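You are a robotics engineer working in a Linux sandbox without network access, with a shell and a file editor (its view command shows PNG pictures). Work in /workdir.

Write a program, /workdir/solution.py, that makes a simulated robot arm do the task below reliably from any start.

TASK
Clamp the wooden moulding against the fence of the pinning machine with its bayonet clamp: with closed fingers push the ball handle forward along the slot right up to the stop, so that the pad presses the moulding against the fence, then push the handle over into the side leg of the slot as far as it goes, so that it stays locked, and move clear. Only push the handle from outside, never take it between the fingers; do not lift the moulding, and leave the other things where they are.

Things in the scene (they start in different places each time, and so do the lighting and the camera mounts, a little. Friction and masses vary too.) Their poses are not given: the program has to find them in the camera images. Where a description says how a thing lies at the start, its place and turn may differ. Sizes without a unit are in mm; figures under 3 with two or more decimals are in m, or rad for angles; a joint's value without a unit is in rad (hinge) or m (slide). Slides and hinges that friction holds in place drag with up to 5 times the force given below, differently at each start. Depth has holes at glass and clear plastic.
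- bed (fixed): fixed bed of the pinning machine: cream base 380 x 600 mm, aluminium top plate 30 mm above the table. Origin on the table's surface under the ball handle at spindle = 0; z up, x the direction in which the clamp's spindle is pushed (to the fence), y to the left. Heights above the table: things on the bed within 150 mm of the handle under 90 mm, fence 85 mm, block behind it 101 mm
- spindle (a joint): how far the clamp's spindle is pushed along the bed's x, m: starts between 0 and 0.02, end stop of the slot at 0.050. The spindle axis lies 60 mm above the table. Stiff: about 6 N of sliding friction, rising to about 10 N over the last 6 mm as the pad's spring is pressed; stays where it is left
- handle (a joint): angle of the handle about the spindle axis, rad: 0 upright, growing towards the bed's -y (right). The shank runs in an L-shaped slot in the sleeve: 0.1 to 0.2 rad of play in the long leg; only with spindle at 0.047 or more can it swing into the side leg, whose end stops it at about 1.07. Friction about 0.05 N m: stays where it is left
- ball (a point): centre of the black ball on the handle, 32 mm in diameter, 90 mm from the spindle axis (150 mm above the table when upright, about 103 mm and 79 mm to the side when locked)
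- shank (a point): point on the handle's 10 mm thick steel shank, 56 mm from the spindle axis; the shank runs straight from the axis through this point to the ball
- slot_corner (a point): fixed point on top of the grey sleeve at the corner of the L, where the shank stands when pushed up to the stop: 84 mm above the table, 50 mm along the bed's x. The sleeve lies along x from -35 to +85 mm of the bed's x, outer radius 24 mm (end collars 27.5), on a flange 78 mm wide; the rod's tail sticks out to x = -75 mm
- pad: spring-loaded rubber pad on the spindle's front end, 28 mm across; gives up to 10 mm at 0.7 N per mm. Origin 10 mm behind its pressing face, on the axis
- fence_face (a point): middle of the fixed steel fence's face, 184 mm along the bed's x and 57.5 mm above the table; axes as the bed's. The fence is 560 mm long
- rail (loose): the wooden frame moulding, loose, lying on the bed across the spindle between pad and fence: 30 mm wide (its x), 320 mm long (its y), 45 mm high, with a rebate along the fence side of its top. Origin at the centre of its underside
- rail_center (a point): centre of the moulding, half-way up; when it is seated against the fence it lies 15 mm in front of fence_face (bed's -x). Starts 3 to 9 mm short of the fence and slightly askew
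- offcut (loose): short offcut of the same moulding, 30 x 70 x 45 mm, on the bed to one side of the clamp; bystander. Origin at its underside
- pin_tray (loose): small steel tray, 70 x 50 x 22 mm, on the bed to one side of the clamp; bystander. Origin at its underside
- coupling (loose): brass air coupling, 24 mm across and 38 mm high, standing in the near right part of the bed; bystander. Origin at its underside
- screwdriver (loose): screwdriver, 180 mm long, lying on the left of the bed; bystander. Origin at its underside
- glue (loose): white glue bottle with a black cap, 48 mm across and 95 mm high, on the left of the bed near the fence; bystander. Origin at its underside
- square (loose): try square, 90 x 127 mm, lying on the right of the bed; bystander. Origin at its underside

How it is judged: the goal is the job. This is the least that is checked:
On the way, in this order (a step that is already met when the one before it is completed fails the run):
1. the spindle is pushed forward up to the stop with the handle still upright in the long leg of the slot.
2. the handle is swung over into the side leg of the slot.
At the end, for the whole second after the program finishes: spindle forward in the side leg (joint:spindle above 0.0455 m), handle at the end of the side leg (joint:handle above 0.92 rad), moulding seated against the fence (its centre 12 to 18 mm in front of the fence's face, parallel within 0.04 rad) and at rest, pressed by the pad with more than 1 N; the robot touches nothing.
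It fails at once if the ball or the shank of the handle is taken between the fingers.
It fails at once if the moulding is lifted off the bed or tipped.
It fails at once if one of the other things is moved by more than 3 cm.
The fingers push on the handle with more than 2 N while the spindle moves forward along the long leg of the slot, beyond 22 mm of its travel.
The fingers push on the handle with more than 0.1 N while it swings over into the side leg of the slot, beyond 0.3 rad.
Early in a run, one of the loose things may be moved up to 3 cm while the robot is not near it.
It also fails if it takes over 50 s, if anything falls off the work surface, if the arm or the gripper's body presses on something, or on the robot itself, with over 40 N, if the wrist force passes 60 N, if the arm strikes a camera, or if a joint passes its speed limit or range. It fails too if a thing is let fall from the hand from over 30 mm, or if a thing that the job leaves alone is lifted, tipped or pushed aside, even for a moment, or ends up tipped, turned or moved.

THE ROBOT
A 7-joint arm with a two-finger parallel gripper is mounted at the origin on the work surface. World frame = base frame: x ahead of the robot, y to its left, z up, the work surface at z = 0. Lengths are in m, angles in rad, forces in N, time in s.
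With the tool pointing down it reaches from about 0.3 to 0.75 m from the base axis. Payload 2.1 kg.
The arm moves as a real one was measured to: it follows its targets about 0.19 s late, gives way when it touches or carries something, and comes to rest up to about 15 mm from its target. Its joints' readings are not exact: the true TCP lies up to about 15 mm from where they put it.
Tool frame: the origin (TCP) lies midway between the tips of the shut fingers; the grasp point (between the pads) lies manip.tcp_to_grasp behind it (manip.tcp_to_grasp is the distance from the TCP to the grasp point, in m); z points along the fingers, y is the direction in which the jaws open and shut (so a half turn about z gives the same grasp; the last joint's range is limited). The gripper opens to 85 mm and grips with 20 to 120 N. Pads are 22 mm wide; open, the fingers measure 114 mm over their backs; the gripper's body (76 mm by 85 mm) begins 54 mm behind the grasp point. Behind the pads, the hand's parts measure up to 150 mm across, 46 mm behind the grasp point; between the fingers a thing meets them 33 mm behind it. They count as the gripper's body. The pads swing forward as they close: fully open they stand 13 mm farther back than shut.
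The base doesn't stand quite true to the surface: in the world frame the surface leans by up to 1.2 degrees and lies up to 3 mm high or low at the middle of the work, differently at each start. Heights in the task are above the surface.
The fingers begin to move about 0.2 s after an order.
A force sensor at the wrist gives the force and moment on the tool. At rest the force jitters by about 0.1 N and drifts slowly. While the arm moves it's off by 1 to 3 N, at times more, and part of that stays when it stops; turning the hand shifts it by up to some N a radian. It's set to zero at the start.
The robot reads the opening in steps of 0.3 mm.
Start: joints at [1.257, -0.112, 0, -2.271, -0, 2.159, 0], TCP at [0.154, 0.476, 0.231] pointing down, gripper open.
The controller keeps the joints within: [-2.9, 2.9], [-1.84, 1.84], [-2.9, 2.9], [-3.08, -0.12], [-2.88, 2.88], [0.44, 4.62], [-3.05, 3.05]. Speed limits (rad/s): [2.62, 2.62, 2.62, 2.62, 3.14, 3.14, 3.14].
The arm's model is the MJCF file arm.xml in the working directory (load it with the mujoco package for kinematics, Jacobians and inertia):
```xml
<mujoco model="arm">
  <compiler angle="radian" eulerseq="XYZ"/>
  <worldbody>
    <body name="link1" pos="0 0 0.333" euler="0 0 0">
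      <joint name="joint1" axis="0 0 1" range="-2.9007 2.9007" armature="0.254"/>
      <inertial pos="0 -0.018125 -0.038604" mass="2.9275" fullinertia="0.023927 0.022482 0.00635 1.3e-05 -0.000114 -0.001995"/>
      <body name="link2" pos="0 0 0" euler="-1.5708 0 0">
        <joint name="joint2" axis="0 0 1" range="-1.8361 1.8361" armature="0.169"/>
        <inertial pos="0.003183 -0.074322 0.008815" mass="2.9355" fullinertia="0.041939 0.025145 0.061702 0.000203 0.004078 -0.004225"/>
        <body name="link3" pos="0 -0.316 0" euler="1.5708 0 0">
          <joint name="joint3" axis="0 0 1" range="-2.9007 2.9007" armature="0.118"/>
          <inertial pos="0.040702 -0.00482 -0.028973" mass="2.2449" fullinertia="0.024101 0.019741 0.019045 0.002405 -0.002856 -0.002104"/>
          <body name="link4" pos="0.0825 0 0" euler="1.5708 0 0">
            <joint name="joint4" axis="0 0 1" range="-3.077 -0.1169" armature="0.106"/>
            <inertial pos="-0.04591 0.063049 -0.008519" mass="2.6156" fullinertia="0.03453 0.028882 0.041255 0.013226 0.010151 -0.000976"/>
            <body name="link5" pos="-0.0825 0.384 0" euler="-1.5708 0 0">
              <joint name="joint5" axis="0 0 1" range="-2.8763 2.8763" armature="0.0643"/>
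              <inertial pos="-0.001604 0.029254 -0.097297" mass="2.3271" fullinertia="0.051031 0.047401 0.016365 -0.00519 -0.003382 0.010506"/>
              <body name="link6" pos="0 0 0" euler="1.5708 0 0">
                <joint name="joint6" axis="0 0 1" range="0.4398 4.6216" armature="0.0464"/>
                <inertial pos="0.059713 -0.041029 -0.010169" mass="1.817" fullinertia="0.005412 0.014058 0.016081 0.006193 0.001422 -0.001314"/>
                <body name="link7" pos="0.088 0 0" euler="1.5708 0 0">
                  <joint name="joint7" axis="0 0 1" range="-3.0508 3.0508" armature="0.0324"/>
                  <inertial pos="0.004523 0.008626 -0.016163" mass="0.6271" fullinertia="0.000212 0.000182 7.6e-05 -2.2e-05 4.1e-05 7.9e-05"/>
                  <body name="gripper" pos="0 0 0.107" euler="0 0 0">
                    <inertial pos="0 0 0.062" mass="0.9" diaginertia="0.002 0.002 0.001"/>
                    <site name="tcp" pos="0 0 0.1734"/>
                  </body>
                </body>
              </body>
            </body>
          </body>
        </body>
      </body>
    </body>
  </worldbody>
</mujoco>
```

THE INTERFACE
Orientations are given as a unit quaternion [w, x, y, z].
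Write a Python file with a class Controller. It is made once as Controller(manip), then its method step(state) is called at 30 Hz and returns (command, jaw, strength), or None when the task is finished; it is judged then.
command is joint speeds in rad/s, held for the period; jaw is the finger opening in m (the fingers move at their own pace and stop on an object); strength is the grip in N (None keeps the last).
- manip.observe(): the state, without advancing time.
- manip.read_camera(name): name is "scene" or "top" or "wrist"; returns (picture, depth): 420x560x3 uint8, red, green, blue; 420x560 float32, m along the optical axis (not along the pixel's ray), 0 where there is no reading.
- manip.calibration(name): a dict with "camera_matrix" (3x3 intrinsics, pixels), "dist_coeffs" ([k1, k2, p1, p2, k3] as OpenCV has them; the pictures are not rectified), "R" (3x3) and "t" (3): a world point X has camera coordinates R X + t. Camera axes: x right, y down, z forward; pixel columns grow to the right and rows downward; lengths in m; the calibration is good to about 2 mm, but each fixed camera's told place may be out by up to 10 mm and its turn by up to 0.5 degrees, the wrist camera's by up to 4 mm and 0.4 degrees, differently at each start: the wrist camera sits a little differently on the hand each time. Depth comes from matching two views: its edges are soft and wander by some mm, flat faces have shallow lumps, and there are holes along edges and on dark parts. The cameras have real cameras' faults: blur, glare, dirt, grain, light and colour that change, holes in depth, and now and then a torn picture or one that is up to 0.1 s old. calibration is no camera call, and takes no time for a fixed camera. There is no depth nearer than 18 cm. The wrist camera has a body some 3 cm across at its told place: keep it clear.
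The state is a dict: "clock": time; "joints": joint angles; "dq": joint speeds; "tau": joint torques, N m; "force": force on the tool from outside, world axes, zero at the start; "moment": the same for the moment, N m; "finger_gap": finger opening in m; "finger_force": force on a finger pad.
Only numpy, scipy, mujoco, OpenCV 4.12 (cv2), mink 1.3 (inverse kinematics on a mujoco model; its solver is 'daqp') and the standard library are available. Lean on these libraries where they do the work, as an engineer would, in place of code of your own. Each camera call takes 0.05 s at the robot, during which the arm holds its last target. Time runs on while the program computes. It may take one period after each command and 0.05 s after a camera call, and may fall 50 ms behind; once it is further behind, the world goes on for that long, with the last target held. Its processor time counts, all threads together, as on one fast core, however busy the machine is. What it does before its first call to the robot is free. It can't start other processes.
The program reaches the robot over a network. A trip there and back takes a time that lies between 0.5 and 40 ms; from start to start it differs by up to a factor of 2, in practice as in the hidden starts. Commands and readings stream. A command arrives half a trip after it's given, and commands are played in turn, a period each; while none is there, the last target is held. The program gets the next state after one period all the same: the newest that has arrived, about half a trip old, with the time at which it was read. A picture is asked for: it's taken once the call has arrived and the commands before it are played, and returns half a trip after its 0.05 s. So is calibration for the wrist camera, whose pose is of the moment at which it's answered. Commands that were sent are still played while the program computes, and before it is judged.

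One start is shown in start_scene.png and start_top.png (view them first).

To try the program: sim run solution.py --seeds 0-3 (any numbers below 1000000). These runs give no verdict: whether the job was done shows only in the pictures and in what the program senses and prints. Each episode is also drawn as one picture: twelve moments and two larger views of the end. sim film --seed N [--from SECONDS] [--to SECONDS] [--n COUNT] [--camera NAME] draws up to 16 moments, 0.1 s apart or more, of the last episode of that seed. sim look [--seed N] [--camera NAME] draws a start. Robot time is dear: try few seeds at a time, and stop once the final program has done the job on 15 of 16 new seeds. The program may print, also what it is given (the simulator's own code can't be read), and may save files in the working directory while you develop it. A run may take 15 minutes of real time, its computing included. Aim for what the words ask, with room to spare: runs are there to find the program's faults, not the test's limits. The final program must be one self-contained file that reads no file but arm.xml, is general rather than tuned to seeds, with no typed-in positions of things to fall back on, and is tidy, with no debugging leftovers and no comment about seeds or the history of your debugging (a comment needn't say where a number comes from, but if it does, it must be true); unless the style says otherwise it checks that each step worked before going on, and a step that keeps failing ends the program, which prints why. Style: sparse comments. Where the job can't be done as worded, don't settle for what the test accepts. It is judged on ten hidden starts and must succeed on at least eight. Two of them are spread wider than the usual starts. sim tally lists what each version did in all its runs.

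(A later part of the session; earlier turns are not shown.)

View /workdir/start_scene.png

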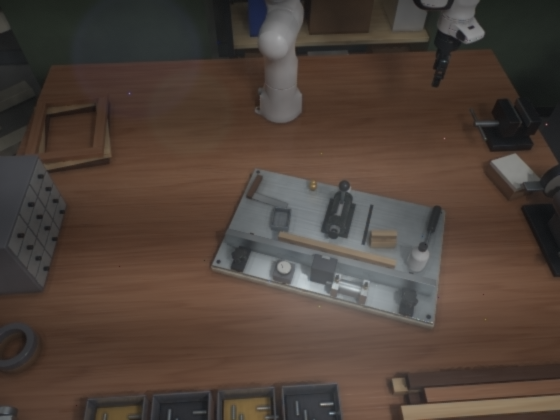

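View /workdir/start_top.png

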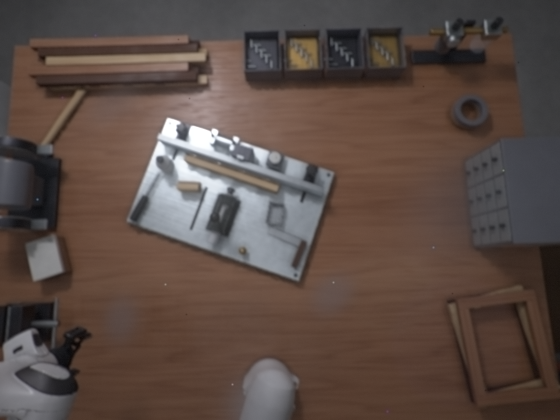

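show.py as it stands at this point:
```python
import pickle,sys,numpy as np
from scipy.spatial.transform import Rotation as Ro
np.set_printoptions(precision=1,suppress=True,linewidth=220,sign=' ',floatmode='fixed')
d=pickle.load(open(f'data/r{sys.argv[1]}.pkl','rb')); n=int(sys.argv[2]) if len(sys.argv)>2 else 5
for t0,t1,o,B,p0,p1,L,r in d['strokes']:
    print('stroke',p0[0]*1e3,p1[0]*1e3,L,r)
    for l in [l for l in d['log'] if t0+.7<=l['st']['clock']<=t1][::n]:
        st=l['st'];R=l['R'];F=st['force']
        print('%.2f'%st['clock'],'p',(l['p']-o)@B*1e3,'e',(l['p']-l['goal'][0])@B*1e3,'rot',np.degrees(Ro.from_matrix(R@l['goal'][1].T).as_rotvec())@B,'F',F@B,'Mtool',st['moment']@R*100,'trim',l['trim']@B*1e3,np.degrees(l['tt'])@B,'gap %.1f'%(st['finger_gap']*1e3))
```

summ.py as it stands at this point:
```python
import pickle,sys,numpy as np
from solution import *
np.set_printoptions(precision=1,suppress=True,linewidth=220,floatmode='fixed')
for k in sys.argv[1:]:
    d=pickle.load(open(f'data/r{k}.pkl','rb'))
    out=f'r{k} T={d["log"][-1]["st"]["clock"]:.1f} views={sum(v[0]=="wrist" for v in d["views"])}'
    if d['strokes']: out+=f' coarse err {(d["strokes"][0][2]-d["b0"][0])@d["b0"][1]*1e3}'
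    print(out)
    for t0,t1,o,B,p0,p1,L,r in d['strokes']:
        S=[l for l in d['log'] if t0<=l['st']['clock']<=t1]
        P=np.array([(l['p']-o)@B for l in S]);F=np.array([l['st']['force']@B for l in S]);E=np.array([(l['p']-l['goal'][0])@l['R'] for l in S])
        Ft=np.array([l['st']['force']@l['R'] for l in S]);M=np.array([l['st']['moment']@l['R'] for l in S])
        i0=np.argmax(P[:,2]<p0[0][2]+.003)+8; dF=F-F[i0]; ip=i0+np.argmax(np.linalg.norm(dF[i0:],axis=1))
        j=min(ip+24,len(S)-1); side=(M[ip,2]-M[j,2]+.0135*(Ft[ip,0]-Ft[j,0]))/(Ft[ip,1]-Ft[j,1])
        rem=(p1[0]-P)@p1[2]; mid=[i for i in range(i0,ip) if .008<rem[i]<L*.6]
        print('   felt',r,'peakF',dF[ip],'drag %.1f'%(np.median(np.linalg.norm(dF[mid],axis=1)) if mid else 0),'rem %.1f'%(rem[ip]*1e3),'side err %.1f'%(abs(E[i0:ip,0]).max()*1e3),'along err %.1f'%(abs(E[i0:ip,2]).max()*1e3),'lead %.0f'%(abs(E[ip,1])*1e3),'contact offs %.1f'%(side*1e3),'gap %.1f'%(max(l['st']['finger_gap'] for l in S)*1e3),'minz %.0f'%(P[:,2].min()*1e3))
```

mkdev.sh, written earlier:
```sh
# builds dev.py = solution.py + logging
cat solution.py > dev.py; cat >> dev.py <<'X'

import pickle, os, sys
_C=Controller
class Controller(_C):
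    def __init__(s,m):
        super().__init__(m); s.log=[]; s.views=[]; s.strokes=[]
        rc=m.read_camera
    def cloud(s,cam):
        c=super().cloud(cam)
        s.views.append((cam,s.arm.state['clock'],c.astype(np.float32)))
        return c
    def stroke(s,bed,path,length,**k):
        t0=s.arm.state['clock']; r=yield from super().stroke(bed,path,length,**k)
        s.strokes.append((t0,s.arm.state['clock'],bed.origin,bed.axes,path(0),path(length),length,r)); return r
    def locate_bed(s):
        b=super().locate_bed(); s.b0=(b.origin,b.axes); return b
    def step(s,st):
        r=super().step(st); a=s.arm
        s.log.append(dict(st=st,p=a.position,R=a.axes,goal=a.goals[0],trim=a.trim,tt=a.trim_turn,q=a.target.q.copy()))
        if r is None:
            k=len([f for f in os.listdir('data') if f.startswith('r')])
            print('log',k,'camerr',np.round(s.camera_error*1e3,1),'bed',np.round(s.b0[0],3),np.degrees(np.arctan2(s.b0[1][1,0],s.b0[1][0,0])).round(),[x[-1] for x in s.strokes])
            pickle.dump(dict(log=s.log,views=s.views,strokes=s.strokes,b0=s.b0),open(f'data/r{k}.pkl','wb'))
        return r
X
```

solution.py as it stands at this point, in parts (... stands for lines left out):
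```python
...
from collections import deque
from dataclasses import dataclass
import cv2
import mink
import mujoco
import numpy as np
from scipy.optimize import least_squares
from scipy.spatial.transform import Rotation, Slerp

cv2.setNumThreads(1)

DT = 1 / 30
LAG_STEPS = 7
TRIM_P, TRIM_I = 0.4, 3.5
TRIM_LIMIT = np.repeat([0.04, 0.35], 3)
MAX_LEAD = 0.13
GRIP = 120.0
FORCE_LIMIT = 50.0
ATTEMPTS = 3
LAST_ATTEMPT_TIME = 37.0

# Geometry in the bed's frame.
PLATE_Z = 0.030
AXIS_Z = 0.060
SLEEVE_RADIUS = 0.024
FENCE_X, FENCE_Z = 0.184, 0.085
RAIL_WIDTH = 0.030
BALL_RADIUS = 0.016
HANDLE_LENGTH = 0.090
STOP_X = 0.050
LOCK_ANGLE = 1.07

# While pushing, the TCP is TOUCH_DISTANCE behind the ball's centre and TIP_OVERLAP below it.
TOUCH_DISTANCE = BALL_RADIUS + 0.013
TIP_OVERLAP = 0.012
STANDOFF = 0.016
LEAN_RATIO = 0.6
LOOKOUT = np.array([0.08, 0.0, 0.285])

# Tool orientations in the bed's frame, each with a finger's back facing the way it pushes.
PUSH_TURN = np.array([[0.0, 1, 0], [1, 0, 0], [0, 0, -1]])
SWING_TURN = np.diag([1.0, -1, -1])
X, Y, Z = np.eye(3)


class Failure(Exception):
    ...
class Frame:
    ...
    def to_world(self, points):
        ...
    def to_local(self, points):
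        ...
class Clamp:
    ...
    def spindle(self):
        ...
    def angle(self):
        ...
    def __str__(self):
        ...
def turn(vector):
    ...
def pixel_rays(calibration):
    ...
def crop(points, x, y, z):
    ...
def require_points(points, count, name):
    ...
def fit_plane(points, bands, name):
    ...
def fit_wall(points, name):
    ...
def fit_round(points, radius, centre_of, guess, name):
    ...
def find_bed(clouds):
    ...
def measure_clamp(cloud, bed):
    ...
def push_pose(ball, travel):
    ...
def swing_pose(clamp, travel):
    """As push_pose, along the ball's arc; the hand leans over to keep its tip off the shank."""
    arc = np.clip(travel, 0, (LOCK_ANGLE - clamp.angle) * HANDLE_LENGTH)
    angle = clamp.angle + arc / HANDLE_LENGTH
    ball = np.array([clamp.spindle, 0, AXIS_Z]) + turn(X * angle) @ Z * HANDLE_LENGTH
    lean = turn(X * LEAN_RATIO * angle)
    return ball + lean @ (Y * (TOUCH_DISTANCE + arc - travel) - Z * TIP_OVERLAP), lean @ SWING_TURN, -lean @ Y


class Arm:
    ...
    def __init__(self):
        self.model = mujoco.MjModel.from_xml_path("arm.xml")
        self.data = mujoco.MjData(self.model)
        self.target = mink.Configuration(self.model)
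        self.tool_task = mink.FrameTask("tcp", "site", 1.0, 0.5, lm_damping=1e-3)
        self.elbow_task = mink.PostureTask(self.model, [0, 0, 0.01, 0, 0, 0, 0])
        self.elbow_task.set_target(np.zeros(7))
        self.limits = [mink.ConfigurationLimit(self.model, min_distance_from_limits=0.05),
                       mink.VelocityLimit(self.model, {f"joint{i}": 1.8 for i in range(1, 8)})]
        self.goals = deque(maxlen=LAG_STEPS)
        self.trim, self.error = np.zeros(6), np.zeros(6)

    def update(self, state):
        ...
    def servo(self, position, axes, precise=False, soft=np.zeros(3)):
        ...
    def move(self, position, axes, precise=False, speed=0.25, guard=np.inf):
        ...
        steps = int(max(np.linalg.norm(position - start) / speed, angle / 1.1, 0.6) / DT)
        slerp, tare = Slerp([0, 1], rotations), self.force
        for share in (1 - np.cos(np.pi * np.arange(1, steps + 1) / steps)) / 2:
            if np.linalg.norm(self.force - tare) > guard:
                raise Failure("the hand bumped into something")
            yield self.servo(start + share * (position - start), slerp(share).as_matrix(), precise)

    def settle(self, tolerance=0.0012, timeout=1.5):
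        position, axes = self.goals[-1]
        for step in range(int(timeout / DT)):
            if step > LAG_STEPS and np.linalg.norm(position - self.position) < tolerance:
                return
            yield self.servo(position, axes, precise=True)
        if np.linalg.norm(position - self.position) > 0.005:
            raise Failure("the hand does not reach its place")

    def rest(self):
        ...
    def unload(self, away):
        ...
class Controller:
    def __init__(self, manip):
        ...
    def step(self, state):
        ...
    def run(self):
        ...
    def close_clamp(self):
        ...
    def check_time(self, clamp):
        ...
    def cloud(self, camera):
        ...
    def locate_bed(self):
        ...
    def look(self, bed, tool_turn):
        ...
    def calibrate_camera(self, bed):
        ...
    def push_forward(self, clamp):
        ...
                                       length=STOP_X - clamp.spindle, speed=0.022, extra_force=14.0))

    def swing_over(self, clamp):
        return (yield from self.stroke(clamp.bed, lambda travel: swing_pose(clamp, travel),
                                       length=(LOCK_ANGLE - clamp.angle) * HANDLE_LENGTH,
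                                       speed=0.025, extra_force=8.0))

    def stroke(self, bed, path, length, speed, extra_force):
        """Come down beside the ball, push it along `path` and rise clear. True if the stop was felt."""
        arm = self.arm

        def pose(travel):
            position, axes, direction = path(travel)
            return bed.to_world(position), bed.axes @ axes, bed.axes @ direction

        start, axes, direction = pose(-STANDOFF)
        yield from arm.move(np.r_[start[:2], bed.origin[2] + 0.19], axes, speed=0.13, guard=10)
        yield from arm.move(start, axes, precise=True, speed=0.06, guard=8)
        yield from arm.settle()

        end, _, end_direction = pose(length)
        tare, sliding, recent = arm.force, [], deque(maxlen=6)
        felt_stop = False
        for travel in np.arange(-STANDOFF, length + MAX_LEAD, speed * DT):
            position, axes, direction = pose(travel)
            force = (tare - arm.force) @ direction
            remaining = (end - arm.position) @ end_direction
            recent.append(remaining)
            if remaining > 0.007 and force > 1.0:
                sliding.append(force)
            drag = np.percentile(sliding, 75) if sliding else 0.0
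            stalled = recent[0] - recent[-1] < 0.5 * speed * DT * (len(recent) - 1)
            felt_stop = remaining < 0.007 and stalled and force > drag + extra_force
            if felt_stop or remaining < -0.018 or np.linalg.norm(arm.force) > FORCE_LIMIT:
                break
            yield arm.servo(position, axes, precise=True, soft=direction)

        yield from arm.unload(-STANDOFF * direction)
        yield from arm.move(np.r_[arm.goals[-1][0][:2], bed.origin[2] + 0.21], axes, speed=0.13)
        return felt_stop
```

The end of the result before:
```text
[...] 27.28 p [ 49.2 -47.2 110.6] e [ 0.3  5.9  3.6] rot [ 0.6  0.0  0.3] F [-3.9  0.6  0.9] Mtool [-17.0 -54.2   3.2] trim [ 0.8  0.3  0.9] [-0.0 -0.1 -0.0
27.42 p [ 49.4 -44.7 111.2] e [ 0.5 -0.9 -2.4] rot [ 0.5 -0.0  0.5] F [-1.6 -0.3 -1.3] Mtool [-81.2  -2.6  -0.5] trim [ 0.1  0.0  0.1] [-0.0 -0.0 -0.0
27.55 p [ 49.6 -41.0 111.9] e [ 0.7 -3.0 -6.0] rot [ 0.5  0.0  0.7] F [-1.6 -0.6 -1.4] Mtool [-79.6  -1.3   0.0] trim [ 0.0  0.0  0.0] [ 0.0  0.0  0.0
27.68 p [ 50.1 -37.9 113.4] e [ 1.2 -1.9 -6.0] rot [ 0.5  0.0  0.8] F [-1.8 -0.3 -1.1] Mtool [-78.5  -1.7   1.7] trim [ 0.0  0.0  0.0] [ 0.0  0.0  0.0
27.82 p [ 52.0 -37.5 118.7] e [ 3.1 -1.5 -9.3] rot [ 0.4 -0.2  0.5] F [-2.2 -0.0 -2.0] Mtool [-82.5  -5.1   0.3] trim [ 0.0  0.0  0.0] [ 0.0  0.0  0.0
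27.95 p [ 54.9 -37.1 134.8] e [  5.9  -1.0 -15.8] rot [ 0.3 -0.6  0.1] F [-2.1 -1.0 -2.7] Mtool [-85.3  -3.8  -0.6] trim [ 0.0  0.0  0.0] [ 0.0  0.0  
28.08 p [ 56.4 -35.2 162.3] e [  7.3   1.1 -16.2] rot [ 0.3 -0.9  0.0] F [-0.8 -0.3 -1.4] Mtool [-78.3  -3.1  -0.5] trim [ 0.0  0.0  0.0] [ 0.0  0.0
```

```bash
cd /workdir; python show.py 3 15 | cut -c1-100 | awk '{print}' | head -60; sim film --seed 3 --from 12.5 --to 12.6 --n 1 --camera wrist;  sim film --seed 3 --from 23 --to 27.3 --n 3 --camera wrist; python -c "
import cv2,glob
for f in glob.glob('pics/part*'):print(f,cv2.imread(f).shape)"
```

```text
stroke [ -9.9   2.0 137.3] [  21.0    2.0  137.3] 0.030908836098001338 True
7.00 p [  44.5    0.8  240.2] e [11.1  0.2 -2.5] rot [ 0.4  1.6 -0.8] F [ 0.7 -0.2 -0.1] Mtool [-1.7
7.50 p [-19.0   2.5 186.9] e [ 3.6  0.9 -5.2] rot [ 0.4  1.8 -0.7] F [ 0.1 -0.2 -0.9] Mtool [ 5.7 -5
8.00 p [-27.3   2.5 172.0] e [-2.5  0.7  7.8] rot [-0.1 -0.3 -0.1] F [-0.9  0.0  0.2] Mtool [ 7.0 -4
8.50 p [-28.1   2.4 132.9] e [-2.2  0.3 -4.4] rot [-0.0  0.3  0.0] F [-0.5 -0.1 -1.0] Mtool [ 4.8 -5
9.00 p [-23.5   1.1 136.1] e [ 2.4 -1.0 -1.3] rot [-0.2 -0.2  0.0] F [-0.0 -0.0 -0.5] Mtool [ 4.7 -3
9.50 p [-23.2   1.1 136.7] e [ 2.7 -0.9 -0.6] rot [-0.1 -0.3  0.0] F [-0.3 -0.2 -0.1] Mtool [ 4.2 -5
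10.00 p [-24.0   1.5 137.3] e [ 1.1 -0.6 -0.1] rot [-0.1 -0.2 -0.0] F [-0.4 -0.0 -0.4] Mtool [ 5.3 -
10.50 p [-20.2   1.6 141.0] e [-6.0 -0.5  3.6] rot [-0.1 -0.3  0.1] F [-0.9  0.0  0.5] Mtool [ 5.7 -
11.00 p [-10.5   1.2 136.4] e [-7.4 -0.8 -0.9] rot [ 0.0  0.0  0.3] F [-1.9 -0.0  1.4] Mtool [64.1 -
11.50 p [-10.2   1.2 136.6] e [-18.1  -0.8  -0.7] rot [ 0.2  0.6  0.2] F [-6.7 -0.3  1.1] Mtool [169
12.00 p [ -9.7   1.4 136.7] e [-28.5  -0.7  -0.6] rot [ 0.2  0.6 -0.1] F [-11.3  -1.4   2.7] Mtool [
12.50 p [ -5.8   1.6 136.7] e [-35.6  -0.4  -0.6] rot [ 0.2  0.5 -0.1] F [-12.5  -2.4   2.1] Mtool [
13.00 p [   2.9    2.4  136.6] e [-37.9   0.4  -0.7] rot [ 0.1  0.3 -0.0] F [-12.6  -2.1   0.8] Mtoo
13.50 p [  13.0    2.4  136.5] e [-38.8   0.4  -0.9] rot [ 0.0 -0.0 -0.0] F [-12.6  -1.5   0.5] Mtoo
14.00 p [  21.1    2.4  136.5] e [-41.7   0.4  -0.8] rot [ 0.1  0.2 -0.0] F [-16.2  -1.2   1.5] Mtoo
14.50 p [  22.4    2.4  136.6] e [-51.4   0.4  -0.7] rot [ 0.2  0.7 -0.1] F [-20.9  -1.3   2.7] Mtoo
15.00 p [  22.8    2.3  136.7] e [-62.0   0.3  -0.6] rot [ 0.1  0.7 -0.0] F [-26.2  -0.8   4.4] Mtoo
15.50 p [  20.7    2.4  136.1] e [-20.5   0.2  -0.8] rot [ 0.1  0.9 -0.0] F [-4.4 -1.3  2.0] Mtool [
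16.00 p [  10.4    3.8  134.0] e [ 3.3  1.5 -7.6] rot [ 0.2  1.1 -0.1] F [ 0.4 -0.4 -1.4] Mtool [ 2.
stroke [  50.2   32.2  137.3] [ 50.2 -48.5 111.0] 0.0997814732505672 True
19.07 p [  62.9   29.4  226.4] e [ 1.5 -1.9  4.4] rot [ 1.0  0.7  0.2] F [ 0.7 -0.8 -0.3] Mtool [ 3.
19.57 p [  52.1   47.7  183.9] e [ 0.1  0.0  0.1] rot [ 0.4  0.3  0.1] F [ 0.5 -1.1  0.0] Mtool [ 2.
20.07 p [  48.8   47.7  143.4] e [-1.7 -0.4  1.5] rot [ 0.0  0.1 -0.0] F [-0.1 -0.4 -1.3] Mtool [ 6.
20.57 p [  50.7   48.2  133.6] e [ 0.5 -0.0 -3.3] rot [ 0.0  0.1  0.0] F [-0.1 -1.0 -0.6] Mtool [ 6.
21.07 p [  52.1   48.1  137.1] e [ 1.9 -0.1  0.2] rot [-0.0 -0.3  0.0] F [ 0.1 -0.8 -0.3] Mtool [ 5.
21.57 p [  52.1   48.0  137.1] e [ 1.9 -0.1  0.2] rot [-0.0 -0.3  0.0] F [ 0.1 -0.6 -0.5] Mtool [ 5.
22.07 p [  51.9   46.8  137.1] e [ 1.7  6.1 -0.0] rot [-0.0 -0.3 -0.1] F [ 0.1 -0.6 -0.7] Mtool [ 8.
22.57 p [  48.8   33.4  137.0] e [-1.4  4.9 -1.1] rot [-1.1 -0.0  0.0] F [ 0.6  1.4 -0.4] Mtool [ 65
23.07 p [  46.8   22.7  142.6] e [-3.5  5.8  3.0] rot [-0.5  0.1 -0.0] F [ 0.4  2.0 -1.6] Mtool [ 48
23.57 p [  47.1   12.4  143.5] e [-3.2  6.9  4.1] rot [-0.3  0.3 -0.0] F [-2.5  1.3  2.1] Mtool [ 44
24.07 p [  51.5    0.9  139.5] e [ 1.2  6.7  1.7] rot [-0.4 -0.0  0.0] F [-0.7  1.2  2.0] Mtool [ 28
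24.57 p [ 51.0 -11.4 137.1] e [ 0.8  5.2  2.7] rot [-0.4 -0.0 -0.0] F [-1.0  0.5  3.4] Mtool [ 10.7 
25.07 p [ 50.7 -21.9 131.5] e [ 0.4  4.7  1.8] rot [-0.4  0.0  0.0] F [ 0.3 -0.0  2.3] Mtool [-3.3 -
25.57 p [ 50.3 -31.9 125.6] e [ 0.0  3.9  2.0] rot [-0.4  0.1  0.0] F [ 0.0 -0.1  2.3] Mtool [-16.4 
26.07 p [ 49.9 -40.9 118.7] e [-0.4  3.0  2.3] rot [-0.4  0.1  0.0] F [-0.6 -0.4  1.8] Mtool [-30.4 
26.57 p [ 49.7 -48.7 108.9] e [-0.5  3.2  0.4] rot [ 0.1  0.2  0.1] F [-1.0  0.2  3.2] Mtool [  5.2 
27.07 p [ 49.7 -49.8 108.3] e [-0.5 12.1  7.3] rot [ 0.6  0.2  0.2] F [-1.5  4.1  3.9] Mtool [ 98.6 
27.57 p [ 49.7 -51.0 107.3] e [-0.5 20.9 13.8] rot [ 0.6  0.2  0.2] F [-2.1  8.2  5.5] Mtool [221.9 
28.07 p [ 50.6 -47.7 109.2] e [ 0.8 -2.8 -3.0] rot [ 0.6  0.1  0.5] F [ 0.1 -1.3 -0.7] Mtool [-80.5 
28.57 p [ 56.0 -42.1 127.1] e [  5.3  -3.7 -14.7] rot [ 0.1 -0.4  0.4] F [ 0.9 -0.5 -2.3] Mtool [-88
picture: /workdir/pics/part_1_3.png
picture: /workdir/pics/part_2_3.png
pics/part_2_3.png (900, 1200, 3)
pics/part_0_0.png (675, 1200, 3)
pics/part_1_3.png (450, 1200, 3)
```

View /workdir/pics/part_1_3.png

View /workdir/pics/part_2_3.png

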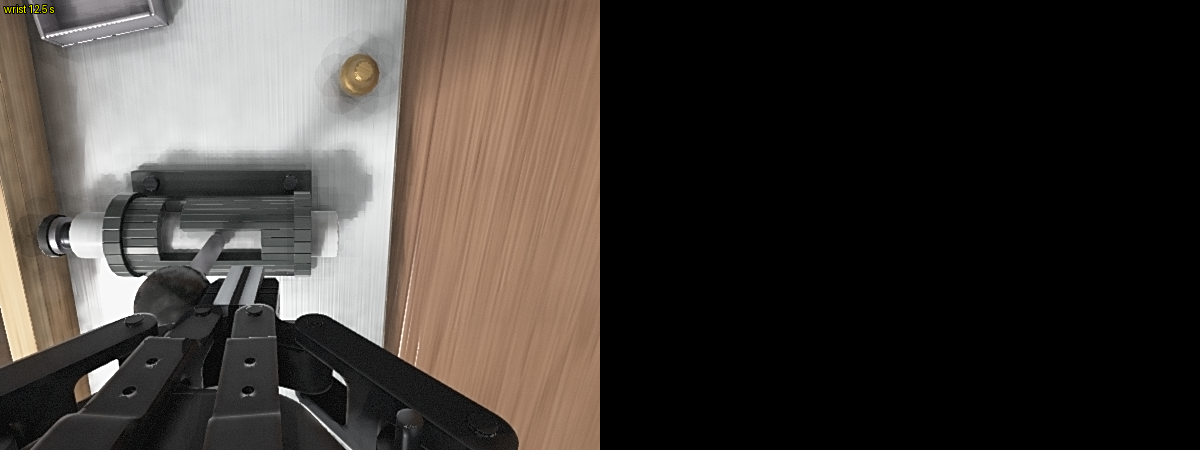

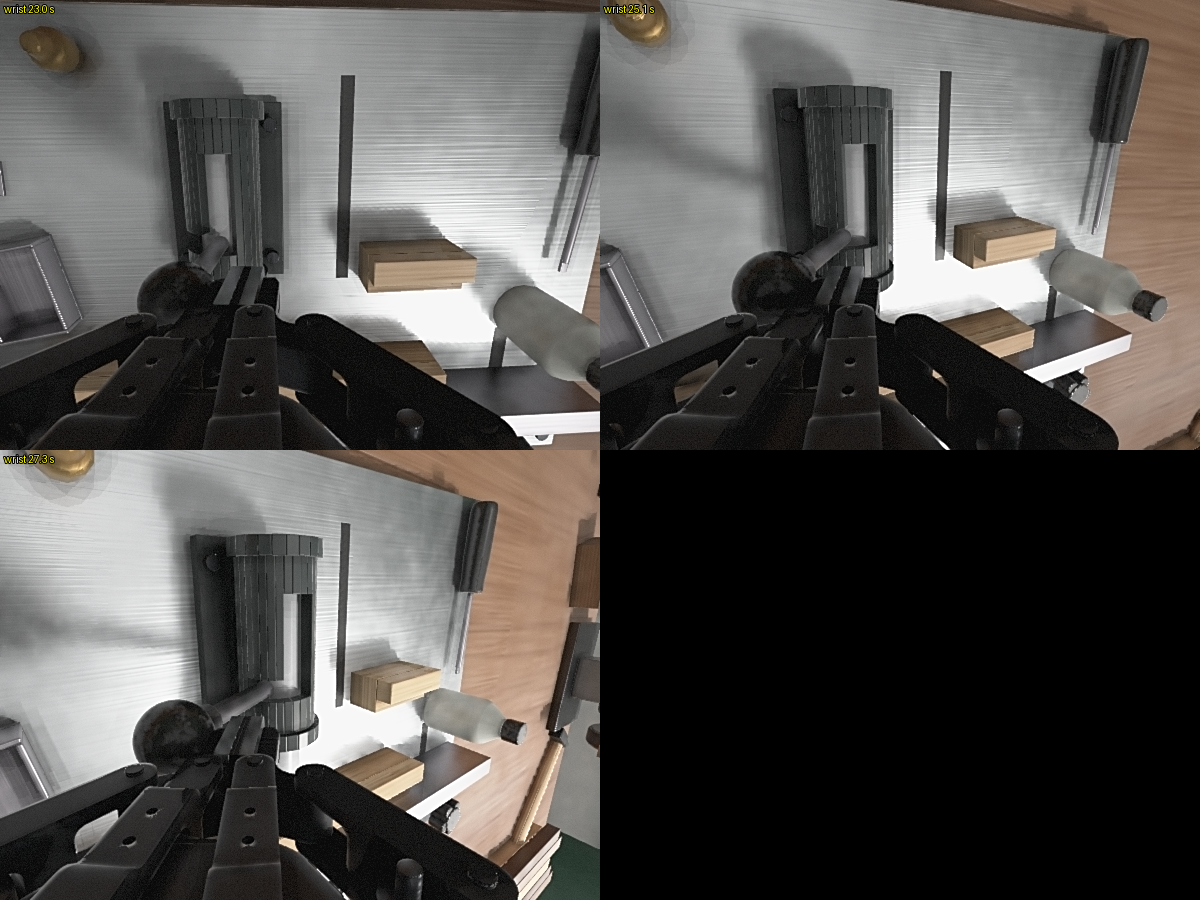

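```bash
cd /workdir; python - <<'E'
s=open('solution.py').read()
def R(a,b):
    global s
    assert s.count(a)==1,(a,s.count(a)); s=s.replace(a,b)
R("np.repeat([0.04, 0.35], 3)","np.repeat([0.06, 0.35], 3)")
R("FORCE_LIMIT = 50.0","STOP_FORCE_CAP = 42.0\nFORCE_LIMIT = 52.0")
R("force > drag + extra_force","force > min(drag + extra_force, STOP_FORCE_CAP)")
R("LEAN_RATIO = 0.6\n","LEAN_RATIO = 0.6\nSWING_AIM_X = -0.003  # the hand tends to come down a little beyond where the ball was seen\n")
R("np.array([clamp.spindle, 0, AXIS_Z])","np.array([clamp.spindle + SWING_AIM_X, 0, AXIS_Z])")
R("tolerance=0.0012, timeout=1.5","tolerance=0.002, timeout=1.2")
R("self.position) > 0.005:","self.position) > 0.006:")
a=s.index("    def stroke(")
s=s[:a]+'''    def stroke(self, bed, path, length, speed, extra_force):
        """Come down beside the ball, push it along `path` and rise clear. True if the stop was felt."""
        arm = self.arm

        def pose(travel):
            position, axes, direction = path(travel)
            return bed.to_world(position), bed.axes @ axes, bed.axes @ direction

        start, axes, direction = pose(-STANDOFF)
        hover_z = bed.origin[2] + HOVER_Z
        yield from arm.move(np.r_[start[:2], hover_z], axes, speed=0.13, guard=20)
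        try:
            yield from arm.move(start, axes, precise=True, speed=0.06, guard=10)
            yield from arm.settle()
        except Failure as reason:
            print(f"Backing off: {reason}.")
            felt_stop = False
            yield from arm.unload(0.01 * Z)
        else:
            felt_stop, direction = yield from self.press(pose, length, speed, extra_force)
            yield from arm.unload(-STANDOFF * direction)
        position, axes = arm.goals[-1]
        yield from arm.move(np.r_[position[:2], hover_z + 0.02], axes, speed=0.13)
        return felt_stop

    def press(self, pose, length, speed, extra_force):
        """Advance until the hand stalls near the path's end with `extra_force` more than the sliding drag."""
        arm = self.arm
        end, _, end_direction = pose(length)
        tare, sliding, recent = arm.force, [], deque(maxlen=6)
        for travel in np.arange(-STANDOFF, length + MAX_LEAD, speed * DT):
            position, axes, direction = pose(travel)
            force = (tare - arm.force) @ direction
            remaining = (end - arm.position) @ end_direction
            recent.append(remaining)
            if remaining > STOP_WINDOW and force > 1.0:
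                sliding.append(force)
            drag = np.percentile(sliding, 75) if sliding else 0.0
            stalled = recent[0] - recent[-1] < 0.5 * speed * DT * (len(recent) - 1)
            if remaining < STOP_WINDOW and stalled and force > min(drag + extra_force, STOP_FORCE_CAP):
                return True, direction
            if remaining < -MAX_OVERRUN or np.linalg.norm(arm.force) > FORCE_LIMIT:
                break
            yield arm.servo(position, axes, precise=True, soft=direction)
        return False, direction
'''
R("MAX_LEAD = 0.13\n","MAX_LEAD = 0.13\nMAX_OVERRUN = 0.018\nSTOP_WINDOW = 0.008\n")
R("LOOKOUT = ","HOVER_Z = 0.19\nLOOKOUT = ")
open('solution.py','w').write(s)
E
sh mkdev.sh; sim run dev.py --seeds 10-17 | grep -v drawn; python summ.py $(seq 5 12)
```

```text
seed 10: ran (30.53 s, 0.23 s of it while the program computed)
  peaks (forces smoothed over 0.04 s; joint_speed as a share of its limit): {'wrist_N': 26.19, 'joint_speed': 0.55}
  printed:
    Found: spindle 12.0 mm, handle -0.02 rad, moulding 7.1 mm from the fence, -0.015 rad askew
    Pushed: spindle 49.5 mm, handle -0.01 rad, moulding 0.2 mm from the fence, 0.001 rad askew
    Swung: spindle 49.5 mm, handle 1.05 rad, moulding 0.2 mm from the fence, -0.001 rad askew
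    Clamped and locked.
    log 8 camerr [2.2 2.6 0. ] bed [ 0.518 -0.106  0.003] -16.0 [True, True]
seed 11: ran (31.03 s, 0.23 s of it while the program computed)
  peaks (forces smoothed over 0.04 s; joint_speed as a share of its limit): {'wrist_N': 27.75, 'joint_speed': 0.55}
  printed:
    Found: spindle 7.2 mm, handle -0.03 rad, moulding 3.6 mm from the fence, 0.006 rad askew
    Pushed: spindle 50.0 mm, handle -0.05 rad, moulding -0.3 mm from the fence, 0.003 rad askew
    Swung: spindle 49.6 mm, handle 1.06 rad, moulding 0.1 mm from the fence, 0.002 rad askew
    Clamped and locked.
    log 6 camerr [ 3.1 -2.2  0. ] bed [ 0.438 -0.093 -0.002] 0.0 [True, True]
seed 12: ran (30.48 s, 0.23 s of it while the program computed)
  peaks (forces smoothed over 0.04 s; joint_speed as a share of its limit): {'wrist_N': 23.09, 'joint_speed': 0.68}
  printed:
    Found: spindle 3.4 mm, handle -0.04 rad, moulding 7.0 mm from the fence, 0.012 rad askew
    Pushed: spindle 49.1 mm, handle -0.05 rad, moulding 0.1 mm from the fence, 0.001 rad askew
    Swung: spindle 49.2 mm, handle 1.06 rad, moulding -0.1 mm from the fence, -0.003 rad askew
    Clamped and locked.
    log 7 camerr [-0.9  0.8  0. ] bed [ 0.509  0.115 -0.004] -16.0 [True, True]
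seed 13: ran (30.74 s, 0.24 s of it while the program computed)
  peaks (forces smoothed over 0.04 s; joint_speed as a share of its limit): {'wrist_N': 27.09, 'joint_speed': 0.55}
  printed:
    Found: spindle 11.1 mm, handle 0.01 rad, moulding 8.8 mm from the fence, 0.019 rad askew
    Pushed: spindle 50.0 mm, handle 0.02 rad, moulding -0.1 mm from the fence, 0.001 rad askew
    Swung: spindle 49.9 mm, handle 1.06 rad, moulding 0.1 mm from the fence, 0.002 rad askew
    Clamped and locked.
    log 5 camerr [-0.5 -2.9  0. ] bed [0.531 0.023 0.004] -10.0 [True, True]
seed 14: ran (29.57 s, 0.23 s of it while the program computed)
  peaks (forces smoothed over 0.04 s; joint_speed as a share of its limit): {'wrist_N': 24.42, 'joint_speed': 0.56}
  printed:
    Found: spindle 15.2 mm, handle 0.05 rad, moulding 5.3 mm from the fence, -0.006 rad askew
    Pushed: spindle 50.0 mm, handle 0.03 rad, moulding 0.1 mm from the fence, 0.001 rad askew
    Swung: spindle 49.5 mm, handle 1.06 rad, moulding 0.2 mm from the fence, 0.002 rad askew
    Clamped and locked.
    log 11 camerr [ 1.6 -0.8  0. ] bed [ 0.487  0.055 -0.004] 16.0 [True, True]
seed 15: ran (30.92 s, 0.28 s of it while the program computed)
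  peaks (forces smoothed over 0.04 s; joint_speed as a share of its limit): {'wrist_N': 25.21, 'joint_speed': 0.66}
  printed:
    Found: spindle 4.9 mm, handle -0.01 rad, moulding 5.8 mm from the fence, -0.002 rad askew
    Pushed: spindle 49.9 mm, handle -0.01 rad, moulding 0.1 mm from the fence, -0.000 rad askew
    Swung: spindle 50.0 mm, handle 1.06 rad, moulding 0.1 mm from the fence, 0.001 rad askew
    Clamped and locked.
    log 10 camerr [0.  3.4 0. ] bed [ 0.487  0.003 -0.002] -22.0 [True, True]
seed 16: ran (29.81 s, 0.27 s of it while the program computed)
  peaks (forces smoothed over 0.04 s; joint_speed as a share of its limit): {'wrist_N': 27.58, 'joint_speed': 0.61}
  printed:
    Found: spindle 7.4 mm, handle 0.02 rad, moulding 8.3 mm from the fence, -0.008 rad askew
    Pushed: spindle 50.0 mm, handle 0.00 rad, moulding 0.3 mm from the fence, 0.002 rad askew
    Swung: spindle 50.3 mm, handle 1.06 rad, moulding 0.0 mm from the fence, 0.003 rad askew
    Clamped and locked.
    log 9 camerr [2.3 0.1 0. ] bed [ 0.54   0.215 -0.006] -6.0 [True, True]
seed 17: ran (31.17 s, 0.23 s of it while the program computed)
  peaks (forces smoothed over 0.04 s; joint_speed as a share of its limit): {'wrist_N': 27.32, 'joint_speed': 0.55}
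  printed:
    Found: spindle 4.7 mm, handle 0.02 rad, moulding 7.7 mm from the fence, -0.005 rad askew
    Pushed: spindle 49.5 mm, handle 0.02 rad, moulding 0.2 mm from the fence, 0.001 rad askew
    Swung: spindle 49.5 mm, handle 1.06 rad, moulding 0.2 mm from the fence, 0.002 rad askew
    Clamped and locked.
    log 12 camerr [-2.4 -0.1  0. ] bed [ 0.516 -0.064 -0.002] -6.0 [True, True]
8 run
r5 T=29.3 views=8 coarse err [ 5.0 -6.7  5.7]
   felt True peakF [-27.5  -0.5   4.6] drag 12.9 rem -1.3 side err 2.3 along err 4.2 lead 61 contact offs 2.2 gap 0.0 minz 132
   felt True peakF [-2.1  9.4  5.1] drag 2.7 rem -3.7 side err 2.9 along err 3.4 lead 31 contact offs -0.7 gap 0.0 minz 108
r6 T=29.6 views=8 coarse err [10.5 -4.6  4.6]
   felt True peakF [-27.2  -0.0   7.7] drag 12.6 rem -1.5 side err 1.6 along err 4.1 lead 62 contact offs 5.5 gap 0.0 minz 132
   felt True peakF [-1.8  7.1  7.9] drag 1.6 rem -2.1 side err 3.0 along err 3.3 lead 28 contact offs -1.3 gap 0.0 minz 109
r7 T=29.1 views=8 coarse err [ 5.4 -7.3  9.9]
   felt True peakF [-23.1  -0.7   5.5] drag 9.0 rem 0.0 side err 2.2 along err 3.9 lead 52 contact offs 2.0 gap 0.0 minz 132
   felt True peakF [-4.5  5.9  9.3] drag 0.9 rem -3.6 side err 3.5 along err 3.4 lead 23 contact offs 0.5 gap 0.0 minz 109
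r8 T=29.1 views=8 coarse err [ 10.6 -11.2   2.6]
   felt True peakF [-26.2   1.1   3.2] drag 11.4 rem -0.9 side err 1.2 along err 4.4 lead 60 contact offs 2.8 gap 0.0 minz 132
   felt True peakF [-0.9  6.1  7.8] drag 1.2 rem -0.7 side err 4.7 along err 3.1 lead 22 contact offs -3.9 gap 0.0 minz 111
r9 T=28.4 views=8 coarse err [ 6.4 -6.5 16.6]
   felt True peakF [-27.0  -1.6   3.7] drag 12.1 rem -1.4 side err 3.1 along err 3.3 lead 60 contact offs 1.5 gap 0.0 minz 131
   felt True peakF [-3.6  7.8  6.9] drag 1.6 rem -4.3 side err 2.2 along err 3.0 lead 26 contact offs -1.4 gap 0.0 minz 108
r10 T=29.5 views=8 coarse err [10.1 -4.6  9.1]
   felt True peakF [-25.2  -0.4   4.8] drag 10.0 rem -0.7 side err 2.2 along err 3.9 lead 60 contact offs 2.3 gap 0.0 minz 132
   felt True peakF [-3.4  8.7  5.9] drag 1.7 rem -4.3 side err 2.1 along err 3.3 lead 25 contact offs -2.4 gap 0.0 minz 108
r11 T=28.1 views=8 coarse err [  4.5 -18.4  10.4]
   felt True peakF [-24.9   0.8   4.1] drag 10.1 rem -1.5 side err 1.2 along err 4.0 lead 58 contact offs 4.8 gap 0.0 minz 131
   felt True peakF [-1.6  8.5  4.7] drag 0.9 rem -3.2 side err 2.5 along err 3.6 lead 26 contact offs 0.5 gap 0.0 minz 108
r12 T=29.7 views=8 coarse err [ 8.5 -8.9 11.6]
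   felt True peakF [-26.8  -0.6   5.4] drag 12.5 rem -1.6 side err 0.3 along err 4.2 lead 61 contact offs 3.8 gap 0.0 minz 132
   felt True peakF [-0.7  8.6  6.5] drag 2.7 rem -4.0 side err 4.8 along err 3.4 lead 29 contact offs -1.0 gap 0.0 minz 108
```

```bash
cd /workdir; cat > stress.py <<'E'
from solution import *
import pickle,collections
rng=np.random.default_rng(0); res=collections.Counter(); worst=0
for k in range(13):
    d=pickle.load(open(f'data/r{k}.pkl','rb')); o,B=d['strokes'][0][2:4]
    fx=[v[2].astype(float) for v in d['views'] if v[0]!='wrist']
    for sub in (fx[:1],fx[1:]):
        try: f=find_bed(sub); res['single ok' if np.linalg.norm(f.origin-o)<.035 else 'single off']+=1
        except Failure: res['single fail']+=1
    for v in d['views']:
        if v[0]!='wrist': continue
        C=v[2].astype(float); ref=measure_clamp(C,Frame(o,B))
        for _ in range(6):
            try: c=measure_clamp(C,Frame(o+B@(rng.uniform(-1,1,3)*[.025,.028,.022]),B@turn(rng.uniform(-1,1,3)*[.025,.025,.06])))
            except Failure as e: res[str(e)]+=1; continue
            err=max(np.linalg.norm(c.ball-ref.ball),np.linalg.norm(c.bed.origin-ref.bed.origin)); worst=max(worst,err)
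            res['ok' if err<.0015 else 'off']+=1; res['nan rail']+=int(np.isnan(c.rail_gap))
print(res,worst)
q0=np.array([1.257,-0.112,0,-2.271,0,2.159,0])
for x,y,yaw in [(x,y,a) for x in (.38,.64) for y in (-.25,0,.35) for a in (-40,40)]:
    A=Arm(); st=lambda q:dict(joints=q,force=np.zeros(3),dq=np.zeros(7)); A.update(st(q0)); bed=Frame(np.array([x,y,0]),turn(Z*np.radians(yaw)))
    Q=[];E={};V=[]
    def run(g,n):
        for v in g:
            A.update(st(A.target.q.copy()));Q.append(A.target.q.copy());V.append(v);E[n]=max(E.get(n,0),round(1e3*np.linalg.norm(A.position-A.goals[-1][0])))
    cl=Clamp(bed,np.array([.05,0,.15]),0,0)
    run(A.move(np.r_[A.position[:2],.285],A.axes),'up');run(A.move(bed.to_world(LOOKOUT),bed.axes@SWING_TURN),'go');run(A.move(bed.to_world(LOOKOUT),bed.axes@PUSH_TURN),'turn')
    for t in (-.07,0,.08): p,R,_=push_pose(cl.ball,t);run(A.move(bed.to_world(p),bed.axes@R),'push')
    run(A.move(bed.to_world(LOOKOUT),bed.axes@SWING_TURN),'look')
    for t in (-.016,.05,.096,.13): p,R,_=swing_pose(cl,t);run(A.move(bed.to_world(p),bed.axes@R),'swing')
    Q=np.array(Q);r=A.model.jnt_range
    print(x,y,yaw,E,'margin',np.minimum(Q-r[:,0],r[:,1]-Q).min(0).round(2),'v',abs(np.array(V)).max().round(2))
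E
python stress.py
```

```text
Counter({'ok': 624, 'single ok': 26, 'nan rail': 0}) 0.00047601709638564926
0.38 -0.25 -40 {'up': 0, 'go': 0, 'turn': 0, 'push': 0, 'look': 0, 'swing': 0} margin [1.64 1.04 2.89 0.38 2.12 1.46 1.58] v 1.77
0.38 -0.25 40 {'up': 0, 'go': 0, 'turn': 0, 'push': 0, 'look': 0, 'swing': 0} margin [1.64 1.11 2.89 0.42 2.72 1.11 0.09] v 1.76
0.38 0 -40 {'up': 0, 'go': 0, 'turn': 0, 'push': 0, 'look': 0, 'swing': 0} margin [1.64 1.24 2.85 0.22 1.73 1.53 2.04] v 1.8
0.38 0 40 {'up': 0, 'go': 0, 'turn': 0, 'push': 0, 'look': 0, 'swing': 0} margin [1.64 1.34 2.9  0.22 2.49 1.4  0.69] v 1.76
0.38 0.35 -40 {'up': 0, 'go': 0, 'turn': 0, 'push': 0, 'look': 0, 'swing': 39} margin [0.64 0.92 1.33 0.19 1.39 0.7  1.68] v 1.8
0.38 0.35 40 {'up': 0, 'go': 0, 'turn': 0, 'push': 0, 'look': 0, 'swing': 0} margin [1.64 1.39 2.9  0.6  2.17 1.52 1.52] v 1.76
0.64 -0.25 -40 {'up': 0, 'go': 0, 'turn': 0, 'push': 14, 'look': 0, 'swing': 0} margin [1.64 0.89 2.9  0.59 2.1  1.12 1.76] v 1.8
0.64 -0.25 40 {'up': 0, 'go': 0, 'turn': 0, 'push': 0, 'look': 0, 'swing': 101} margin [1.64 0.54 2.65 0.32 2.76 0.78 0.34] v 1.8
0.64 0 -40 {'up': 0, 'go': 0, 'turn': 0, 'push': 0, 'look': 0, 'swing': 0} margin [1.64 1.19 2.9  0.74 1.81 1.36 2.09] v 1.78
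0.64 0 40 {'up': 0, 'go': 0, 'turn': 0, 'push': 0, 'look': 0, 'swing': 37} margin [1.64 0.51 2.65 0.29 2.58 0.81 0.73] v 1.8
0.64 0.35 -40 {'up': 0, 'go': 0, 'turn': 0, 'push': 0, 'look': 0, 'swing': 16} margin [1.64 0.85 2.47 0.61 1.48 1.13 1.89] v 1.8
0.64 0.35 40 {'up': 0, 'go': 28, 'turn': 28, 'push': 83, 'look': 28, 'swing': 38} margin [1.64 0.47 2.57 0.05 2.52 0.94 1.27] v 1.8
```

```bash
cd /workdir; cat > stress2.py <<'E'
import solution
from solution import *
q0=np.array([1.257,-0.112,0,-2.271,0,2.159,0])
for ratio in (.6,.45):
  solution.LEAN_RATIO=ratio; print(ratio); n=0
  for x,y,yaw in [(x,y,a) for x in (.39,.5,.62) for y in (-.2,0,.32) for a in (-35,0,35)]:
    A=Arm(); st=lambda q:dict(joints=q,force=np.zeros(3),dq=np.zeros(7)); A.update(st(q0)); bed=Frame(np.array([x,y,0]),turn(Z*np.radians(yaw)))
    Q=[];E={};V={}
    def run(g,n):
        for v in g:
            A.update(st(A.target.q.copy()));Q.append(A.target.q.copy());V[n]=max(V.get(n,0),round(float(abs(v).max()),1));E[n]=max(E.get(n,0),round(1e3*np.linalg.norm(A.position-A.goals[-1][0])))
    cl=Clamp(bed,np.array([.05,0,.15]),0,0)
    run(A.move(np.r_[A.position[:2],.285],A.axes),'up');run(A.move(bed.to_world(LOOKOUT),bed.axes@SWING_TURN),'go');run(A.move(bed.to_world(LOOKOUT),bed.axes@PUSH_TURN),'turn')
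    for t in (-.07,0,.065): p,R,_=push_pose(cl.ball,t);run(A.move(bed.to_world(p),bed.axes@R,speed=.05),'push')
    run(A.move(bed.to_world(LOOKOUT),bed.axes@SWING_TURN),'look')
    p,R,_=swing_pose(cl,-.016);run(A.move(bed.to_world(p),bed.axes@R),'down')
    run((A.servo(bed.to_world(swing_pose(cl,t)[0]),bed.axes@swing_pose(cl,t)[1]) for t in np.arange(-.016,.126,.025*DT)),'swing')
    Q=np.array(Q);r=A.model.jnt_range;m=np.minimum(Q-r[:,0],r[:,1]-Q).min(0)
    if max(E.values())>1 or V['swing']>.7 or m.min()<.15: print(x,y,yaw,{k:v for k,v in E.items() if v},'margin',m.round(2),V['push'],V['swing'])
E
python stress2.py
```

```text
0.6
0.39 0.32 -35 {} margin [1.64 1.62 2.9  0.37 0.86 1.57 1.81] 0.2 1.0
0.62 -0.2 35 {'swing': 63} margin [1.64 0.53 2.64 0.31 2.64 0.77 0.49] 0.3 1.8
0.62 0 35 {'swing': 12} margin [1.64 0.53 2.77 0.31 2.43 0.81 0.82] 0.3 1.8
0.62 0.32 0 {'go': 1, 'turn': 1, 'push': 103, 'look': 14, 'down': 25, 'swing': 97} margin [1.64 0.34 2.69 0.05 2.02 0.89 1.91] 1.8 0.2
0.62 0.32 35 {'go': 6, 'turn': 6, 'push': 6, 'look': 6, 'down': 40, 'swing': 40} margin [1.64 0.4  2.84 0.05 2.29 0.94 1.34] 1.8 1.8
0.45
0.39 0.32 -35 {} margin [1.64 1.62 2.9  0.35 1.39 1.57 1.81] 0.2 0.8
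0.62 -0.2 35 {'swing': 35} margin [1.64 0.55 2.73 0.3  2.66 0.86 0.49] 0.3 1.8
0.62 0.32 0 {'go': 1, 'turn': 1, 'push': 103, 'look': 14, 'down': 25, 'swing': 93} margin [1.64 0.37 2.7  0.05 2.2  0.89 1.91] 1.8 0.2
0.62 0.32 35 {'go': 6, 'turn': 6, 'push': 6, 'look': 6, 'down': 40, 'swing': 40} margin [1.64 0.39 2.87 0.05 2.41 0.94 1.34] 1.8 0.1
```

```bash
cd /workdir; python - <<'E'
s=open('solution.py').read()
def R(a,b):
    global s
    assert s.count(a)==1,(a,s.count(a)); s=s.replace(a,b)
R('''        self.data = mujoco.MjData(self.model)
''','''        self.model.jnt_range[3, 1] = -0.6  # keep the elbow short of straight
        self.data = mujoco.MjData(self.model)
''')
R('''mink.FrameTask("tcp", "site", 1.0, 0.5, lm_damping=1e-3)''','''mink.FrameTask("tcp", "site", position_cost=1.0, orientation_cost=0.1, lm_damping=1e-3)''')
R("[0, 0, 0.01, 0, 0, 0, 0]","[0, 0, 0.005, 0, 0, 0, 0]")
open('solution.py','w').write(s)
E
sed -i 's/(.6,.45)/(.6,)/' stress2.py; python stress2.py; python stress.py | tail -12
```

```text
0.6
0.39 0.32 -35 {} margin [1.64 1.62 2.89 0.37 0.86 1.57 1.81] 0.2 1.0
0.62 -0.2 0 {} margin [1.64 0.64 2.89 0.05 2.34 1.03 1.14] 0.4 0.4
0.62 -0.2 35 {'swing': 9} margin [1.64 0.66 2.65 0.05 2.65 0.96 0.49] 0.3 1.3
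0.62 0 35 {'swing': 2} margin [1.64 0.65 2.75 0.05 2.45 0.9  0.82] 0.3 0.9
0.62 0.32 0 {} margin [1.64 0.93 2.89 0.05 2.03 1.1  1.91] 0.6 0.2
0.62 0.32 35 {'go': 1, 'turn': 1, 'push': 1, 'look': 1, 'down': 1, 'swing': 1} margin [1.64 0.63 2.8  0.05 2.29 1.11 1.34] 0.9 0.5
0.38 -0.25 -40 {'up': 0, 'go': 0, 'turn': 0, 'push': 0, 'look': 0, 'swing': 0} margin [1.64 1.04 2.88 0.38 2.12 1.46 1.58] v 1.77
0.38 -0.25 40 {'up': 0, 'go': 0, 'turn': 0, 'push': 0, 'look': 0, 'swing': 0} margin [1.64 1.11 2.87 0.42 2.72 1.11 0.09] v 1.76
0.38 0 -40 {'up': 0, 'go': 0, 'turn': 0, 'push': 0, 'look': 0, 'swing': 0} margin [1.64 1.24 2.84 0.22 1.73 1.53 2.04] v 1.8
0.38 0 40 {'up': 0, 'go': 0, 'turn': 0, 'push': 0, 'look': 0, 'swing': 0} margin [1.64 1.34 2.88 0.22 2.49 1.4  0.69] v 1.76
0.38 0.35 -40 {'up': 0, 'go': 0, 'turn': 0, 'push': 0, 'look': 0, 'swing': 4} margin [1.28 1.63 2.07 0.32 0.64 1.45 1.68] v 1.8
0.38 0.35 40 {'up': 0, 'go': 0, 'turn': 0, 'push': 0, 'look': 0, 'swing': 0} margin [1.64 1.39 2.89 0.6  2.17 1.52 1.52] v 1.76
0.64 -0.25 -40 {'up': 0, 'go': 0, 'turn': 0, 'push': 2, 'look': 0, 'swing': 0} margin [1.64 0.89 2.89 0.11 2.1  1.12 1.76] v 1.8
0.64 -0.25 40 {'up': 0, 'go': 0, 'turn': 0, 'push': 0, 'look': 0, 'swing': 14} margin [1.64 0.66 2.66 0.05 2.75 1.04 0.34] v 1.8
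0.64 0 -40 {'up': 0, 'go': 0, 'turn': 0, 'push': 0, 'look': 0, 'swing': 0} margin [1.64 1.19 2.89 0.71 1.81 1.36 2.09] v 1.78
0.64 0 40 {'up': 0, 'go': 0, 'turn': 0, 'push': 0, 'look': 0, 'swing': 6} margin [1.64 0.65 2.64 0.05 2.58 0.97 0.73] v 1.8
0.64 0.35 -40 {'up': 0, 'go': 0, 'turn': 0, 'push': 0, 'look': 0, 'swing': 3} margin [1.64 0.85 2.53 0.13 1.48 1.13 1.89] v 1.8
0.64 0.35 40 {'up': 0, 'go': 4, 'turn': 4, 'push': 4, 'look': 4, 'swing': 6} margin [1.64 0.6  2.55 0.05 2.55 1.14 1.27] v 1.8
```

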